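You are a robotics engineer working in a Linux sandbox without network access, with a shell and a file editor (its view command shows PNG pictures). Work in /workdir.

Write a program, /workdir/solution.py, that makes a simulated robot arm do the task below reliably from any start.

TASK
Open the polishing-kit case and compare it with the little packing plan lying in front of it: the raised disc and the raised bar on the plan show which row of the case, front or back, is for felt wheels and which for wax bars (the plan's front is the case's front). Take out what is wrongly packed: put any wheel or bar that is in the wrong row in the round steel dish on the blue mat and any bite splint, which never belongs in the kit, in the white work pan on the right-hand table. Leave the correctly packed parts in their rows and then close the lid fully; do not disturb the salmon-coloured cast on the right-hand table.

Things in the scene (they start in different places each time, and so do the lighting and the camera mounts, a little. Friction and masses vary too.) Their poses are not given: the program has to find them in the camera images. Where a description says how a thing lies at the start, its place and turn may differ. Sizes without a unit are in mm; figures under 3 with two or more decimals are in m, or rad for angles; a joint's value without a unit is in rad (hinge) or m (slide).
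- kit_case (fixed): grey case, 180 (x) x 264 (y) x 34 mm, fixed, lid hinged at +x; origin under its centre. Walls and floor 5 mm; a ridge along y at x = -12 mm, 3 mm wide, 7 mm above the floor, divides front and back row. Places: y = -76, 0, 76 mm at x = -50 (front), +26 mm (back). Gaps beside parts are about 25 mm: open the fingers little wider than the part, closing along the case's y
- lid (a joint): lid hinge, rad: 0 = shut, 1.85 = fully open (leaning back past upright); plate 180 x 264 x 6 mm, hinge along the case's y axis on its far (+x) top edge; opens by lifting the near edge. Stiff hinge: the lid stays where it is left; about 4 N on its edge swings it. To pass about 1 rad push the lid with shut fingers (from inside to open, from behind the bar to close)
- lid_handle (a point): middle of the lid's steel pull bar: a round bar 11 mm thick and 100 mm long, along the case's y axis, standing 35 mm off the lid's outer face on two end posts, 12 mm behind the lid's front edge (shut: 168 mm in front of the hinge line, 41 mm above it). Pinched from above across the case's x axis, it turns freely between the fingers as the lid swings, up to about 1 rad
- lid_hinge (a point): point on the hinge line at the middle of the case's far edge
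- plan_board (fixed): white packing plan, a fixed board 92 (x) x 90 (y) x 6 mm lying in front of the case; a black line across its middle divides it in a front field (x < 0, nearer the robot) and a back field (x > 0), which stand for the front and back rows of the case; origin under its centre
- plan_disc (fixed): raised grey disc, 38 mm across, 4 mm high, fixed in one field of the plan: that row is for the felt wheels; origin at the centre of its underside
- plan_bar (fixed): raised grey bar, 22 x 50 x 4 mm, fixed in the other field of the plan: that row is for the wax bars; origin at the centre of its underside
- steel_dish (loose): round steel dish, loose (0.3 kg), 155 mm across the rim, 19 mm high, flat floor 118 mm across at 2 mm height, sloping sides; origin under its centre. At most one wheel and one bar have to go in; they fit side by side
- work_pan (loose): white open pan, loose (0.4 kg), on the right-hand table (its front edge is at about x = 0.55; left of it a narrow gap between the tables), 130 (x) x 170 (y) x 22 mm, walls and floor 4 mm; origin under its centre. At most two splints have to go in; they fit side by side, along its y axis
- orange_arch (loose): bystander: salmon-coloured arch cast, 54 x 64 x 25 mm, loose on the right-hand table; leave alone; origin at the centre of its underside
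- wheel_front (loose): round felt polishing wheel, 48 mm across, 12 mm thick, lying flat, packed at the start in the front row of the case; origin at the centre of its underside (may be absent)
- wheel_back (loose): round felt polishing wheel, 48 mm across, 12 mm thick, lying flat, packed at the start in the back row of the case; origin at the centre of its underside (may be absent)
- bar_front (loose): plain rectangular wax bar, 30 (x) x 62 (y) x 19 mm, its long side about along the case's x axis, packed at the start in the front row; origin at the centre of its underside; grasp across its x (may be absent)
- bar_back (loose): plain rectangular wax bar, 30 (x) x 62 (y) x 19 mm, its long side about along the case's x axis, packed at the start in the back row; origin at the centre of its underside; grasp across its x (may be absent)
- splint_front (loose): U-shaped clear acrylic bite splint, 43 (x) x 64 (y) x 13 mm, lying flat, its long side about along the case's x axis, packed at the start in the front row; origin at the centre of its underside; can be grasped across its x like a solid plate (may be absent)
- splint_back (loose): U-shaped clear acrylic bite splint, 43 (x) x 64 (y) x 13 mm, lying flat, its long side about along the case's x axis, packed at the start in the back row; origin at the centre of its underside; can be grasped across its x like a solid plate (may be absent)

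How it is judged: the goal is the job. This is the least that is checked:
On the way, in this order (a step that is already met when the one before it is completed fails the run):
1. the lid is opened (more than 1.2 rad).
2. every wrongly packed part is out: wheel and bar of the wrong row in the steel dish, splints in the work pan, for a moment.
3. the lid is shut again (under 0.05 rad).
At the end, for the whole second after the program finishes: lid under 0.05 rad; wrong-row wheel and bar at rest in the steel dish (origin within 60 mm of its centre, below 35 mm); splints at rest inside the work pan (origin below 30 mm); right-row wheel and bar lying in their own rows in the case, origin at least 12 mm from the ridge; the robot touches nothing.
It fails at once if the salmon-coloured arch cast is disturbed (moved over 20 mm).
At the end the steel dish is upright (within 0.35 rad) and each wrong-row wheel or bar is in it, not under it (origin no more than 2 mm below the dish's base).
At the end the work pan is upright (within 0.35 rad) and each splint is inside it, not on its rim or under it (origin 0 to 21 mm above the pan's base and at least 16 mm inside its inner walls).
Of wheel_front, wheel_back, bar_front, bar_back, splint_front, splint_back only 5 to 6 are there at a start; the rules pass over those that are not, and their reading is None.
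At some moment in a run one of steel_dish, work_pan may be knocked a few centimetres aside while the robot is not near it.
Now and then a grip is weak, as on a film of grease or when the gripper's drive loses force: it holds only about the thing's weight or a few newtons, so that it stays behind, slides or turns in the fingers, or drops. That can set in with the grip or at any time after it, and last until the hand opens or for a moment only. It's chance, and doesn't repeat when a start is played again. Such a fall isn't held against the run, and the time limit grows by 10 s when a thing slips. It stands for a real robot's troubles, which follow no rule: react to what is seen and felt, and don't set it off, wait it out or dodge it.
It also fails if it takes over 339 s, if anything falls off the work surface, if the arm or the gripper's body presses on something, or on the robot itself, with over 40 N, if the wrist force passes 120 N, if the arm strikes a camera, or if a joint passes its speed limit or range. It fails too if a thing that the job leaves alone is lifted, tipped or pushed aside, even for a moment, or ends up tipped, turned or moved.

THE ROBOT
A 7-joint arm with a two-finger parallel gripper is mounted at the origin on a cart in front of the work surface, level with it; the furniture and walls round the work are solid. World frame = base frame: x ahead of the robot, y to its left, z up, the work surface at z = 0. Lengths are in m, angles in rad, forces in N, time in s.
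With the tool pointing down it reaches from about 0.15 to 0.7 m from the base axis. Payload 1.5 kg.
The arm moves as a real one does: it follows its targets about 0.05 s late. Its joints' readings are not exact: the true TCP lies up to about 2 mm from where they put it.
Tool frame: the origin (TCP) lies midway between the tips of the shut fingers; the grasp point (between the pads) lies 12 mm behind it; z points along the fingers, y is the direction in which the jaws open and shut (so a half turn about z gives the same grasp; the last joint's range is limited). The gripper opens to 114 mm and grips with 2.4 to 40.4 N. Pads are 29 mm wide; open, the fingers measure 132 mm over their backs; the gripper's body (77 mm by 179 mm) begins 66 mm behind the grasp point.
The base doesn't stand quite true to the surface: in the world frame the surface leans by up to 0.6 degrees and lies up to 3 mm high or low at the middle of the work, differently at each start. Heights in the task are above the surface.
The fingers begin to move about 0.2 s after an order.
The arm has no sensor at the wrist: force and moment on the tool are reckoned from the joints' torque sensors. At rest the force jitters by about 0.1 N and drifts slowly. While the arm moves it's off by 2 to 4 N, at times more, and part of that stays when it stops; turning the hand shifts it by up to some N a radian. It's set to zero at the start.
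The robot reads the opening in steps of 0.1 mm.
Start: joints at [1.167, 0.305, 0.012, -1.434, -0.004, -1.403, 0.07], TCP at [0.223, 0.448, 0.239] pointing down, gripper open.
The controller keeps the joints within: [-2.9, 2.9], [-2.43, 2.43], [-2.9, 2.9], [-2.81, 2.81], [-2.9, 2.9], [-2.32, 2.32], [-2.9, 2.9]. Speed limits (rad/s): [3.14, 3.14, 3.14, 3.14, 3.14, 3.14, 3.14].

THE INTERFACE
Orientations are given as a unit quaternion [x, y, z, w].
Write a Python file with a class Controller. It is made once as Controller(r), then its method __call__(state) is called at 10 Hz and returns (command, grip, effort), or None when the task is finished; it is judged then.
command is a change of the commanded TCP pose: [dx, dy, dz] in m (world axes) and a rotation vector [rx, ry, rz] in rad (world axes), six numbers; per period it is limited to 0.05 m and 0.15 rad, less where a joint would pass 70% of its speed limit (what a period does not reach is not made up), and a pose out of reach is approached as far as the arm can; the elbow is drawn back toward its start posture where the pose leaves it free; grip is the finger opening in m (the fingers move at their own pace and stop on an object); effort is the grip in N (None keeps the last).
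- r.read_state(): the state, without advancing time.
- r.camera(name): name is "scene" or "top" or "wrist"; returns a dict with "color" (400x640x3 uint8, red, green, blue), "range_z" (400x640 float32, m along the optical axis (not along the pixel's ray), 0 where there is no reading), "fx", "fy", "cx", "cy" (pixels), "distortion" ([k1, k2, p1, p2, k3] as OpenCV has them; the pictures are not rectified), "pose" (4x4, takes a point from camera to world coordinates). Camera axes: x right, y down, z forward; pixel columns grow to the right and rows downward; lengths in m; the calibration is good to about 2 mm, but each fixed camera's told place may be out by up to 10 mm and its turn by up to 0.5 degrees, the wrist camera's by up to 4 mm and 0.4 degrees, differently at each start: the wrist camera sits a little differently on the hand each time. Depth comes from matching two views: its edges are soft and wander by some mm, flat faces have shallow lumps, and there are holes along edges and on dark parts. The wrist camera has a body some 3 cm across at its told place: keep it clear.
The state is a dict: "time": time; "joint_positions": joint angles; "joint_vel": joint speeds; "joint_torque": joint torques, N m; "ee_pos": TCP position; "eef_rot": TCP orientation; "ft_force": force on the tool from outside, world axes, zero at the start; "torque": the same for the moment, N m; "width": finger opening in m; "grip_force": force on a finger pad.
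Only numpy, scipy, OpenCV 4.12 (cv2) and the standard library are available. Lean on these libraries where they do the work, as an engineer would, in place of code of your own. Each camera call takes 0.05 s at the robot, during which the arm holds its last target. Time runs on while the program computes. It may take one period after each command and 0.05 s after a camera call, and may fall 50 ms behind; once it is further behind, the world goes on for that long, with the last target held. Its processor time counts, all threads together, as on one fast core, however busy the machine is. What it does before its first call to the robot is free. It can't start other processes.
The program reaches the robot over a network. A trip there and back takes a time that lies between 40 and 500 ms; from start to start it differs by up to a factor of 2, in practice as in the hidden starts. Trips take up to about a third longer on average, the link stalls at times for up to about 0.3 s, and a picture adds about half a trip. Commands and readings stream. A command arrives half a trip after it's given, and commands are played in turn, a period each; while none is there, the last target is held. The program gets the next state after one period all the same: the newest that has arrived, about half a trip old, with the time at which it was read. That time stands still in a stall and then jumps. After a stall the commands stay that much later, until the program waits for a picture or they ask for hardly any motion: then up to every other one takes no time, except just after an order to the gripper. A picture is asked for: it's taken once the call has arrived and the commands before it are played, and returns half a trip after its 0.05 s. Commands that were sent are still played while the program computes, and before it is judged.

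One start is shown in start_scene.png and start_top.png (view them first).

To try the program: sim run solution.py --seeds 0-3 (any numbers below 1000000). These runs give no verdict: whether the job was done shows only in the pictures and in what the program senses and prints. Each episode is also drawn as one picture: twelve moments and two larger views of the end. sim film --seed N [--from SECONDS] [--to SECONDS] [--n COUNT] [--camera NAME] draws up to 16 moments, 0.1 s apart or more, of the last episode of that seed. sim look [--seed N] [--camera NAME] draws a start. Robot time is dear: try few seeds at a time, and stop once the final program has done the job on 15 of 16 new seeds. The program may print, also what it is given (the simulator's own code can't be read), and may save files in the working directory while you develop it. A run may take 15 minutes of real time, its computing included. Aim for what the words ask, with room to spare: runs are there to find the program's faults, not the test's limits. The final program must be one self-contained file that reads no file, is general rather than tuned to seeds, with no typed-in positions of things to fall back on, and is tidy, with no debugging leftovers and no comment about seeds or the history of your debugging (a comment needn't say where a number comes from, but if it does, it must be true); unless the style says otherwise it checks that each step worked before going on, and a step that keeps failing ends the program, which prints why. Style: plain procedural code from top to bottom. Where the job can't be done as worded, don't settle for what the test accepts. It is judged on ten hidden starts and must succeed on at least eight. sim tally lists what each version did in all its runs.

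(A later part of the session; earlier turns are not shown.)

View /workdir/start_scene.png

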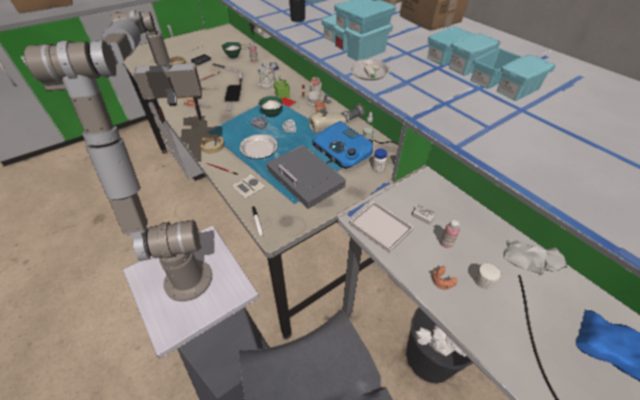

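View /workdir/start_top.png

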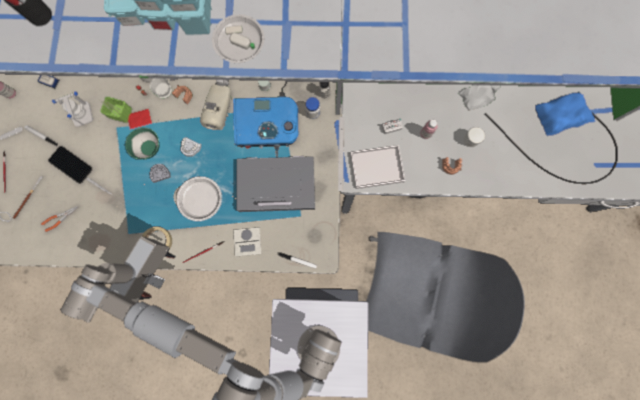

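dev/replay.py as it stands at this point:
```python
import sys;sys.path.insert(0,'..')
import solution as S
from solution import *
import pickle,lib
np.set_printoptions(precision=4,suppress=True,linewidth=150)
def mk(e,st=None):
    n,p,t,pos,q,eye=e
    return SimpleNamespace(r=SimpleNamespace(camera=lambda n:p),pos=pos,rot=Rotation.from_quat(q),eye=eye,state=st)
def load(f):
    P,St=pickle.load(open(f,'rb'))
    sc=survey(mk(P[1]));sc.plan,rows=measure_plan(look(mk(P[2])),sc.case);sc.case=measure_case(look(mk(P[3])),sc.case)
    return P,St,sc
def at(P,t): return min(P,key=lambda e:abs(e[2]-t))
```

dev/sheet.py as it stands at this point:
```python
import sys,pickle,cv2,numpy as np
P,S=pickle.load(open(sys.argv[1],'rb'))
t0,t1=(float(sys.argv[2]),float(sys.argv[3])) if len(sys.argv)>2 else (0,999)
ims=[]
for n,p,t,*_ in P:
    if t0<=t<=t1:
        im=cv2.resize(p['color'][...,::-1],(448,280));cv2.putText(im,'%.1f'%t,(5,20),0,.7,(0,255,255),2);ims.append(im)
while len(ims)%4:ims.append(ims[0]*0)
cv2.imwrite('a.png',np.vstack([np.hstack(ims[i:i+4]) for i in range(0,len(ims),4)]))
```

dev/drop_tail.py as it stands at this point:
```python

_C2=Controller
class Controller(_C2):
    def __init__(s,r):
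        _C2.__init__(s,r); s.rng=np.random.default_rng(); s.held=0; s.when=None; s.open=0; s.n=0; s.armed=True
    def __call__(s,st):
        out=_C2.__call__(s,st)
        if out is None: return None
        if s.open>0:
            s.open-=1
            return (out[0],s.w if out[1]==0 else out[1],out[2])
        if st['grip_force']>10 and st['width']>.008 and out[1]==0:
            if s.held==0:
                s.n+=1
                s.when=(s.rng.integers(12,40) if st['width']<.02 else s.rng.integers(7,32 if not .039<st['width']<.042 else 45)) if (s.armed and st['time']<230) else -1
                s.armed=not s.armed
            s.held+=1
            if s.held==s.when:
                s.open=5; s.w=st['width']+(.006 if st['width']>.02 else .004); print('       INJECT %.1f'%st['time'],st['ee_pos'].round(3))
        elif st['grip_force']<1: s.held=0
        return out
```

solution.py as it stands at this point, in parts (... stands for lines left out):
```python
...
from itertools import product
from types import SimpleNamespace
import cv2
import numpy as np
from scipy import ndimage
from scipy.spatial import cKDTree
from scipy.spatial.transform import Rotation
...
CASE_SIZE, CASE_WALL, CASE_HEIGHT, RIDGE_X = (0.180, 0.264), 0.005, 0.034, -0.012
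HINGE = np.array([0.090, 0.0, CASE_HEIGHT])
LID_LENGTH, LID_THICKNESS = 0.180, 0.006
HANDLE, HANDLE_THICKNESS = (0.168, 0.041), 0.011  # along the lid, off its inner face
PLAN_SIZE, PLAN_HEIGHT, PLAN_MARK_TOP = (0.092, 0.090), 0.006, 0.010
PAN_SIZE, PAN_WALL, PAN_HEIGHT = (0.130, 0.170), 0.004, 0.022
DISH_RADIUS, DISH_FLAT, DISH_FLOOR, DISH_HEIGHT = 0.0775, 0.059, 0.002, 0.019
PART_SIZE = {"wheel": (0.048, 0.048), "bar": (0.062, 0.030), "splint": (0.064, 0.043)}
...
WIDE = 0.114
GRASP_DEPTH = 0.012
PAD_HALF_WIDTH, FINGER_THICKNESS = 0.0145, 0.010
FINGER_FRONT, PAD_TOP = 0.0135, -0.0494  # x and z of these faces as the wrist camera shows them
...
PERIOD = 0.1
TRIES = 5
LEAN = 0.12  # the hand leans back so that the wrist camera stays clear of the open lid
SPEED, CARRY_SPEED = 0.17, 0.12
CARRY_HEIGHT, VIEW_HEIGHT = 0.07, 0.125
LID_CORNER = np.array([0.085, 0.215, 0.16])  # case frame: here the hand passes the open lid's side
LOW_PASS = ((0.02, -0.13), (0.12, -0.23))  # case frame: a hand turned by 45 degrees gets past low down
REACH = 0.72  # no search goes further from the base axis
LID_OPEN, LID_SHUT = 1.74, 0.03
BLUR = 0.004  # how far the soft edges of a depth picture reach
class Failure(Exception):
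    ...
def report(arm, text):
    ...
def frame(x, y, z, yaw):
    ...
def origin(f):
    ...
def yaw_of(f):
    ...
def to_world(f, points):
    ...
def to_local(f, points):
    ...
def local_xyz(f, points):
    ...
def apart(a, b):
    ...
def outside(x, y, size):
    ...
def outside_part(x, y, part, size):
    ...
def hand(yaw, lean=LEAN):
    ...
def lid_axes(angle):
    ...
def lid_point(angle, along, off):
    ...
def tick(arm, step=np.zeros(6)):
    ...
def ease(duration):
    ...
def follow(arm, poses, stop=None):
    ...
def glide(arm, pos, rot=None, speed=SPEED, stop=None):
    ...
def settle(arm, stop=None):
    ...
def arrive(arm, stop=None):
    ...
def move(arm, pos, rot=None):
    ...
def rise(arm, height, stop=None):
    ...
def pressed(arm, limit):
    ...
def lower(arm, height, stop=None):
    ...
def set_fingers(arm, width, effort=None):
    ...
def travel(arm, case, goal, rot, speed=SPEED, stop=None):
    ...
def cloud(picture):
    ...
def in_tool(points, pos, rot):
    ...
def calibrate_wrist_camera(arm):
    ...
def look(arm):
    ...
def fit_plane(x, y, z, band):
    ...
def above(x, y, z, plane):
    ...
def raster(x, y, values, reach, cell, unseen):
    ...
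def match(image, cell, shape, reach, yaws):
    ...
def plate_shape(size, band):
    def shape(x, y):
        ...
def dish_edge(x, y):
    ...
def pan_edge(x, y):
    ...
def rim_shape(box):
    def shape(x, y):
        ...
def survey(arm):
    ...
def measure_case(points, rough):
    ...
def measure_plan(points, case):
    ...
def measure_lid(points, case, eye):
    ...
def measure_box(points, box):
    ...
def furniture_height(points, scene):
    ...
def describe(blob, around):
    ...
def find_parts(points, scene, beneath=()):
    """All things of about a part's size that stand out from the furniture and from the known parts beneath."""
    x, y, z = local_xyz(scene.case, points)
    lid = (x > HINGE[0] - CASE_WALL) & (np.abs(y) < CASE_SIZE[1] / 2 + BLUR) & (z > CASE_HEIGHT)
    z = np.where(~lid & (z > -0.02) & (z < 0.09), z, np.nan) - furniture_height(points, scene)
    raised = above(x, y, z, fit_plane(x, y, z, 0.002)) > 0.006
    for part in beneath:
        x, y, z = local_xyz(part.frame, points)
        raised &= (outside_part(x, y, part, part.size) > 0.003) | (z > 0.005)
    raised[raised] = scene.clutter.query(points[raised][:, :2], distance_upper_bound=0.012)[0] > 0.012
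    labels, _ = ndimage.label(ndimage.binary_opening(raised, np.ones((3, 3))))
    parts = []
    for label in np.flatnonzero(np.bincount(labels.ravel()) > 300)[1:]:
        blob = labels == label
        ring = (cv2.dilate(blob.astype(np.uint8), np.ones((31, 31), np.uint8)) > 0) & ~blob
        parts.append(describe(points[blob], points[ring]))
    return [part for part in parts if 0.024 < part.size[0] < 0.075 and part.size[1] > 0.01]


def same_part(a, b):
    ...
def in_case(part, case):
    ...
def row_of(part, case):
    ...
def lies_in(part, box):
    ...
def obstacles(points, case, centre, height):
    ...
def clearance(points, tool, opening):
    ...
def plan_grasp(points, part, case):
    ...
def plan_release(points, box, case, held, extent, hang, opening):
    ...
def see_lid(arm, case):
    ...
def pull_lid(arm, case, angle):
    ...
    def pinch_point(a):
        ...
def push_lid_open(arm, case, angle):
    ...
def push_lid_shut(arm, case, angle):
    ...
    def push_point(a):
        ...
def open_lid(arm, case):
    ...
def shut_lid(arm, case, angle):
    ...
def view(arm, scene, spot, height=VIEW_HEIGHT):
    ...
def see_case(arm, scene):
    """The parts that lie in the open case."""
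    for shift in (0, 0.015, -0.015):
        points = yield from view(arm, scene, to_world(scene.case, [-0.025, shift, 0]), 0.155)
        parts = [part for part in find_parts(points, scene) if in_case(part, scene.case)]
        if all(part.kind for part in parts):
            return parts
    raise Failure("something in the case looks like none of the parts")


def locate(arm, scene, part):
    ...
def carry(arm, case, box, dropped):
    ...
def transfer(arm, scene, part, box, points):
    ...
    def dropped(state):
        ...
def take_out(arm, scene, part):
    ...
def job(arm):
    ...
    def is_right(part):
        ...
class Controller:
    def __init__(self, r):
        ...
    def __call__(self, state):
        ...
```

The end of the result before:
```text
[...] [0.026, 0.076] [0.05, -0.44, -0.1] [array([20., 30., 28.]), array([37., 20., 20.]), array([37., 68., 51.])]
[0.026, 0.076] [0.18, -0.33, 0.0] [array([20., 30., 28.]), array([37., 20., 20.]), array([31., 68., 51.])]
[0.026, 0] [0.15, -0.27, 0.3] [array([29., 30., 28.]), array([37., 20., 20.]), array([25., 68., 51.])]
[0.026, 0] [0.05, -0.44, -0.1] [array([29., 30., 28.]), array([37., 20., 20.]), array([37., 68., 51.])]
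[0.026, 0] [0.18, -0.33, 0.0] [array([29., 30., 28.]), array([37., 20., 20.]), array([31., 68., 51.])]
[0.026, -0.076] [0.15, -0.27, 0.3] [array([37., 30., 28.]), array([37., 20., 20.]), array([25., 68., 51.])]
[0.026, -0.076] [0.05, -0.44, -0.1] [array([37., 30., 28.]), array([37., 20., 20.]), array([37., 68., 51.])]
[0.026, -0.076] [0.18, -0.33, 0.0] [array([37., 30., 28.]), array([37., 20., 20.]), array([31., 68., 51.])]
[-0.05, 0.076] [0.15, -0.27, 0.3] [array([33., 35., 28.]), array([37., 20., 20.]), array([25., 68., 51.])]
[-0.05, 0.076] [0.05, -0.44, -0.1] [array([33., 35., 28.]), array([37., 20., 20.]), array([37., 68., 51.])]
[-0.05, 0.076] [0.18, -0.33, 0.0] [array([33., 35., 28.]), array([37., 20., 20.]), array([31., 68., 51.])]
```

```bash
cd /workdir; python3 - <<'E'
s=open('solution.py').read()
def rep(a,b):
    global s
    assert s.count(a)==1,a
    s=s.replace(a,b)
rep("[-0.025, shift, 0]","[-0.033, shift, 0]")
rep("    return [part for part in parts if 0.024 < part.size[0] < 0.075 and part.size[1] > 0.01]",
"""    return [part for part in parts if 0.024 < part.size[0] < 0.075 and part.size[1] > 0.01
            and scene.clutter.query(origin(part.frame)[:2])[0] > 0.026]""")
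open('solution.py','w').write(s)
t=open('dev/drop_tail.py').read()
t=t.replace("s.rng.integers(12,40) if","s.rng.integers(6,22) if").replace("s.rng.integers(7,32 if not .039<st['width']<.042 else 45)","s.rng.integers(10,30 if not .039<st['width']<.042 else 62)").replace("<230","<150")
t=t.replace("s.open=5; s.w=st['width']+(.006 if st['width']>.02 else .004)","s.open=5 if st['width']>.02 else 9; s.w=st['width']+(.006 if st['width']>.02 else .02)")
open('dev/drop_tail.py','w').write(t)
E
cd dev; cat ../solution.py rec_tail.py drop_tail.py > drop.py; mv r_*.pkl old; cd ..; time sim run dev/drop.py --seeds 8-11
```

```text
seed 8: ran (101.72 s, 3.13 s of it while the program computed)
  peaks (forces smoothed over 0.04 s; joint_speed as a share of its limit): {'wrist_N': 28.18, 'joint_speed': 0.41}
  printed:
       5.2 s  the plan puts the wheels in the back row
           INJECT 16.9 [0.434 0.183 0.07 ]
      19.3 s  the handle is not in the fingers
      23.7 s  the lid stands at 0.14 rad
      37.3 s  the lid stands at 0.99 rad
      44.6 s  the lid stands at 1.83 rad
      46.0 s  to stay: bar, wheel; to go: bar, wheel, splint, splint
           INJECT 53.7 [0.485 0.374 0.085]
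      55.5 s  the bar has slipped from the fingers
      57.0 s  the bar lies in the dish
      74.5 s  the wheel lies in the dish
           INJECT 82.1 [0.53  0.242 0.073]
      83.4 s  the splint has slipped from the fingers
      91.4 s  the fingers met something beside the splint
      96.8 s  the fingers met something beside the splint
      99.9 s  stopped: there is no room for the fingers beside the splint
    /workdir/dev/r_221069927.pkl
seed 9: ran (157.8 s, 5.38 s of it while the program computed)
  peaks (forces smoothed over 0.04 s; joint_speed as a share of its limit): {'wrist_N': 12.07, 'joint_speed': 0.44}
  printed:
       5.8 s  the plan puts the wheels in the back row
           INJECT 18.8 [0.478 0.15  0.111]
      21.1 s  the handle is not in the fingers
      25.9 s  the lid stands at 0.49 rad
      39.6 s  the lid stands at 1.00 rad
      47.2 s  the lid stands at 1.82 rad
      48.7 s  to stay: bar, wheel; to go: bar, splint, splint
           INJECT 55.1 [0.561 0.157 0.062]
      56.3 s  the bar has slipped from the fingers
      72.8 s  the bar lies in the dish
           INJECT 83.5 [ 0.675 -0.068  0.071]
      84.8 s  the splint has slipped from the fingers
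     101.5 s  the splint lies in the pan
           INJECT 113.1 [ 0.635 -0.03   0.072]
     114.4 s  the splint has slipped from the fingers
     138.3 s  the splint lies in the pan
     156.0 s  the lid stands at -0.00 rad
     156.0 s  done
    /workdir/dev/r_221239336.pkl
seed 10: ran (145.32 s, 5.03 s of it while the program computed)
  peaks (forces smoothed over 0.04 s; joint_speed as a share of its limit): {'wrist_N': 15.0, 'joint_speed': 0.42}
  printed:
       5.6 s  the plan puts the wheels in the back row
           INJECT 18.8 [0.495 0.158 0.132]
      20.8 s  the handle is not in the fingers
      25.6 s  the lid stands at 0.61 rad
      37.0 s  the lid stands at 0.99 rad
      44.6 s  the lid stands at 1.83 rad
      46.3 s  to stay: bar, wheel; to go: bar, wheel, splint, splint
           INJECT 53.8 [0.554 0.095 0.075]
      55.0 s  the bar has slipped from the fingers
      65.8 s  the dish has been moved
      72.9 s  the bar lies in the dish
           INJECT 82.8 [0.518 0.285 0.086]
      84.1 s  the wheel has slipped from the fingers
      85.7 s  the wheel lies in the dish
     104.8 s  the splint lies in the pan
           INJECT 119.5 [ 0.621 -0.155  0.077]
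     120.8 s  the splint has slipped from the fingers
     124.4 s  the splint lies in the pan
     143.7 s  the lid stands at -0.00 rad
     143.7 s  done
    /workdir/dev/r_221203968.pkl
seed 11: ran (127.82 s, 4.79 s of it while the program computed)
  peaks (forces smoothed over 0.04 s; joint_speed as a share of its limit): {'wrist_N': 14.2, 'joint_speed': 0.5}
  printed:
       5.3 s  the plan puts the wheels in the front row
           INJECT 16.3 [0.423 0.175 0.063]
      18.5 s  the handle is not in the fingers
      23.0 s  the lid stands at 0.06 rad
      37.0 s  the lid stands at 0.99 rad
      44.1 s  the lid stands at 1.82 rad
      45.5 s  to stay: bar, wheel; to go: wheel, splint, splint
           INJECT 53.4 [0.45  0.431 0.09 ]
      55.4 s  the wheel has slipped from the fingers
      58.9 s  the wheel lies in the dish
      70.9 s  the pan has been moved
      78.2 s  the splint lies in the pan
           INJECT 88.2 [0.461 0.245 0.064]
      89.4 s  the splint has slipped from the fingers
     108.0 s  the splint lies in the pan
     126.1 s  the lid stands at -0.01 rad
     126.1 s  done
    /workdir/dev/r_221158384.pkl
seed 8 drawn, picture: /workdir/pics/film_19_8.png
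seed 9 drawn, picture: /workdir/pics/film_19_9.png
seed 10 drawn, picture: /workdir/pics/film_19_10.png
seed 11 drawn, picture: /workdir/pics/film_19_11.png
4 run

real	10m2.277s
user	0m0.078s
sys	0m0.041s
```

```bash
cd /workdir/dev; python3 - <<'E'
from replay import *
P,St,sc=load('r_221069927.pkl');ims=[]
for e in P:
    if e[2]>75:
        pts=look(mk(e));print(e[2]);ims.append(np.hstack([e[1]['color'][...,::-1],lib.hcol(pts[...,2],0,.05)]))
        for p in find_parts(pts,sc):
            print('  ',p.kind,to_local(sc.case,origin(p.frame)),p.size,yaw_of(p.frame)-yaw_of(sc.case),p.uphill,p.floor-sc.case[2,3])
            if p.kind=='splint':
                try:t,o,x=plan_grasp(pts,p,sc.case);print('       ',to_local(sc.case,origin(t)),yaw_of(t)-yaw_of(sc.case),o)
                except Failure as f:print(f)
cv2.imwrite('a.png',np.vstack(ims[-4:]))
for st,pos,g in St:
    if 89<st['time']<92:print('%.1f'%st['time'],to_local(sc.case,st['ee_pos']),st['ft_force'].round(1),st['width'])
E
python3 sheet.py r_221203968.pkl 46 999; cp a.png b.png; python3 - <<'E'
from replay import *
P,St,sc=load('r_221069927.pkl')
cv2.imwrite('a.png',np.vstack([np.hstack([e[1]['color'][...,::-1],lib.hcol(look(mk(e))[...,2],0,.05)]) for e in P[-4:]]))
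E
```

View /workdir/dev/a.png

View /workdir/dev/b.png

```text
76.7
   splint [0.0248 0.078  0.0155] [0.0634 0.0434] -0.034445891082287544 [-0.0082 -0.0097] 0.003979528545459401
        [0.0248 0.078  0.009 ] -0.03444589108228735 0.057369742168108195
   wheel [ 0.0242 -0.0763  0.0166] [0.0486 0.0481] 1.6002778244018547 [-0.0054 -0.0023] 0.004562565500911822
   splint [-0.0505  0.0736  0.016 ] [0.0644 0.0434] -0.02257504865527224 [-0.0048 -0.0164] 0.0046990630985647396
        [-0.0505  0.0736  0.0097] -0.022575048655272045 0.05741534294256864
   splint [-0.0459  0.0086  0.023 ] [0.0652 0.0307] 2.7068976593017573 [-0.0219 -0.0273] 0.004954054688618417
        [-0.0459  0.0086  0.011 ] -0.4346949942880358 0.04471600092917664
85.1667
   splint [ 0.0257 -0.0702  0.0205] [0.0597 0.0446] -1.6012144851684578 [-0.0051  0.2617] 0.003916174735159386
        [ 0.0177 -0.07    0.0089] -0.030418158373561204 0.07371520920117666
   splint [-0.0482  0.0747  0.0156] [0.0639 0.0459] 0.013488715589045769 [-0.0147 -0.0048] 0.00436766952394004
        [-0.0482  0.0747  0.0094] 0.013488715589045769 0.05992877614067921
   None [-0.0322  0.0011  0.0225] [0.0314 0.0299] -1.5085056591033943 [-0.0346 -0.0169] 0.004329741765628444
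86.6167
   splint [ 0.0243 -0.0712  0.0204] [0.059 0.045] -1.5616704988479622 [0.0078 0.2719] 0.003995678214748135
        [ 0.0243 -0.0712  0.009 ] 0.009125827946934409 0.07303976695954316
   None [-0.0274  0.0762  0.0153] [0.039  0.0155] 1.1838159990310662 [-0.0842  0.0176] 0.004210538402305888
   bar [-0.0492  0.0003  0.0228] [0.0621 0.0317] -0.010573627352715248 [-0.0098  0.0109] 0.004632835042171593
93.1583
   splint [ 0.0261 -0.0735  0.0197] [0.0641 0.0449] 1.6217329931259148 [-0.0114  0.2144] 0.003984498783751169
        [ 0.0261 -0.0735  0.009 ] 0.05093666633101826 0.07814980882537513
   None [-0.0277  0.0752  0.0152] [0.0428 0.0164] 1.2193545532226555 [-0.0249 -0.001 ] 0.004160294318521459
   bar [-0.0494  0.0007  0.0227] [0.0628 0.0321] 0.002727171480654933 [-0.011   0.0026] 0.0046028082630012925
98.6417
   wheel [ 0.0292 -0.0938  0.0161] [0.0472 0.0471] 0.7905664277076714 [-0.0073 -0.0021] 0.00408919088198861
   splint [ 0.027  -0.0383  0.0154] [0.0641 0.0454] 0.3345713150501244 [-0.0064 -0.0036] 0.003964283670407034
there is no room for the fingers beside the splint
   None [-0.0271  0.0769  0.0153] [0.0398 0.0159] 1.200691981315612 [-0.0153 -0.0123] 0.004173380846323229
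   bar [-0.0491  0.0004  0.0227] [0.0631 0.0315] 0.00578789234161306 [-0.0091  0.0039] 0.004616147094720349
99.9083
   wheel [ 0.0294 -0.0938  0.0162] [0.047 0.046] -0.04870343014597964 [-0.0052 -0.0012] 0.004229721295623098
   splint [ 0.026  -0.0391  0.0155] [0.0646 0.0435] 0.3020590972900383 [-0.0071 -0.0069] 0.004018655549020025
there is no room for the fingers beside the splint
   bar [-0.0403  0.0699  0.0156] [0.0618 0.0312] 0.5543414187431328 [-0.0071 -0.0064] 0.004352232802092556
   bar [-0.0499  0.0002  0.0229] [0.0632 0.0309] 0.0051037502288811265 [-0.0124  0.0031] 0.0046735168014888
89.1 [ 0.0244 -0.0707  0.0384] [-0.9  4.5 -0.8] 0.073032
89.2 [ 0.0243 -0.0707  0.0331] [-1.7  4.3  0.2] 0.073032
89.3 [ 0.0242 -0.0707  0.0276] [-0.2  3.5 -0. ] 0.073032
89.4 [ 0.0242 -0.0707  0.0225] [-3.5  3.8  6.1] 0.073032
89.5 [ 0.0263 -0.0704  0.0219] [-4.1  1.6 18.5] 0.073032
89.6 [ 0.0287 -0.0692  0.0215] [-7.7  1.5 26.4] 0.073032
89.7 [ 0.0303 -0.0684  0.0213] [-5.5  0.8 25.1] 0.073032
89.8 [ 0.0299 -0.0684  0.0216] [-1.   4.4 12.5] 0.073032
89.9 [ 0.0281 -0.0685  0.022 ] [-0.1  3.1  4.6] 0.073032
90.0 [ 0.026  -0.0688  0.022 ] [1.  4.2 4.3] 0.073032
90.1 [ 0.0252 -0.0692  0.022 ] [0.2 5.  4.8] 0.073032
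90.2 [ 0.0241 -0.0699  0.022 ] [-0.4  3.8  2.7] 0.073032
90.3 [ 0.0235 -0.0705  0.0221] [-0.3  4.2  2.3] 0.073032
90.4 [ 0.0229 -0.0711  0.0223] [0.1 4.3 0.3] 0.073032
90.5 [ 0.0221 -0.0716  0.0224] [ 0.2  3.8 -0.1] 0.073032
90.6 [ 0.0214 -0.0719  0.0225] [-0.1  3.7 -0.6] 0.073032
90.7 [ 0.0214 -0.0721  0.0227] [-0.   4.  -1.2] 0.073032
90.8 [ 0.0215 -0.0721  0.023 ] [-0.9  4.7 -1.3] 0.073032
90.9 [ 0.0215 -0.0721  0.0231] [-0.5  4.9 -0.6] 0.073032
91.0 [ 0.0216 -0.0721  0.0232] [-1.1  4.7 -0.3] 0.073032
91.1 [ 0.0218 -0.0721  0.0234] [ 0.   5.  -0.9] 0.073032
91.2 [ 0.022  -0.072   0.0235] [ 0.1  4.4 -1.2] 0.073032
91.3 [ 0.0222 -0.072   0.0236] [ 0.2  3.9 -1.7] 0.073032
91.4 [ 0.0223 -0.0719  0.0237] [-0.4  3.7 -1.5] 0.073032
91.5 [ 0.0223 -0.0719  0.0237] [-0.7  3.8 -1.3] 0.073032
91.6 [ 0.0222 -0.0719  0.0243] [-1.9  3.6 -1.1] 0.073032
91.7 [ 0.0226 -0.0719  0.0288] [-0.1  3.7 -1.9] 0.073032
91.8 [ 0.0234 -0.0718  0.0385] [-0.5  1.4 -1.6] 0.073032
91.9 [ 0.0241 -0.0718  0.0507] [ 0.2  3.4 -0.3] 0.073032
92.0 [ 0.0246 -0.0718  0.0619] [-0.4  2.6 -1.6] 0.073032
```

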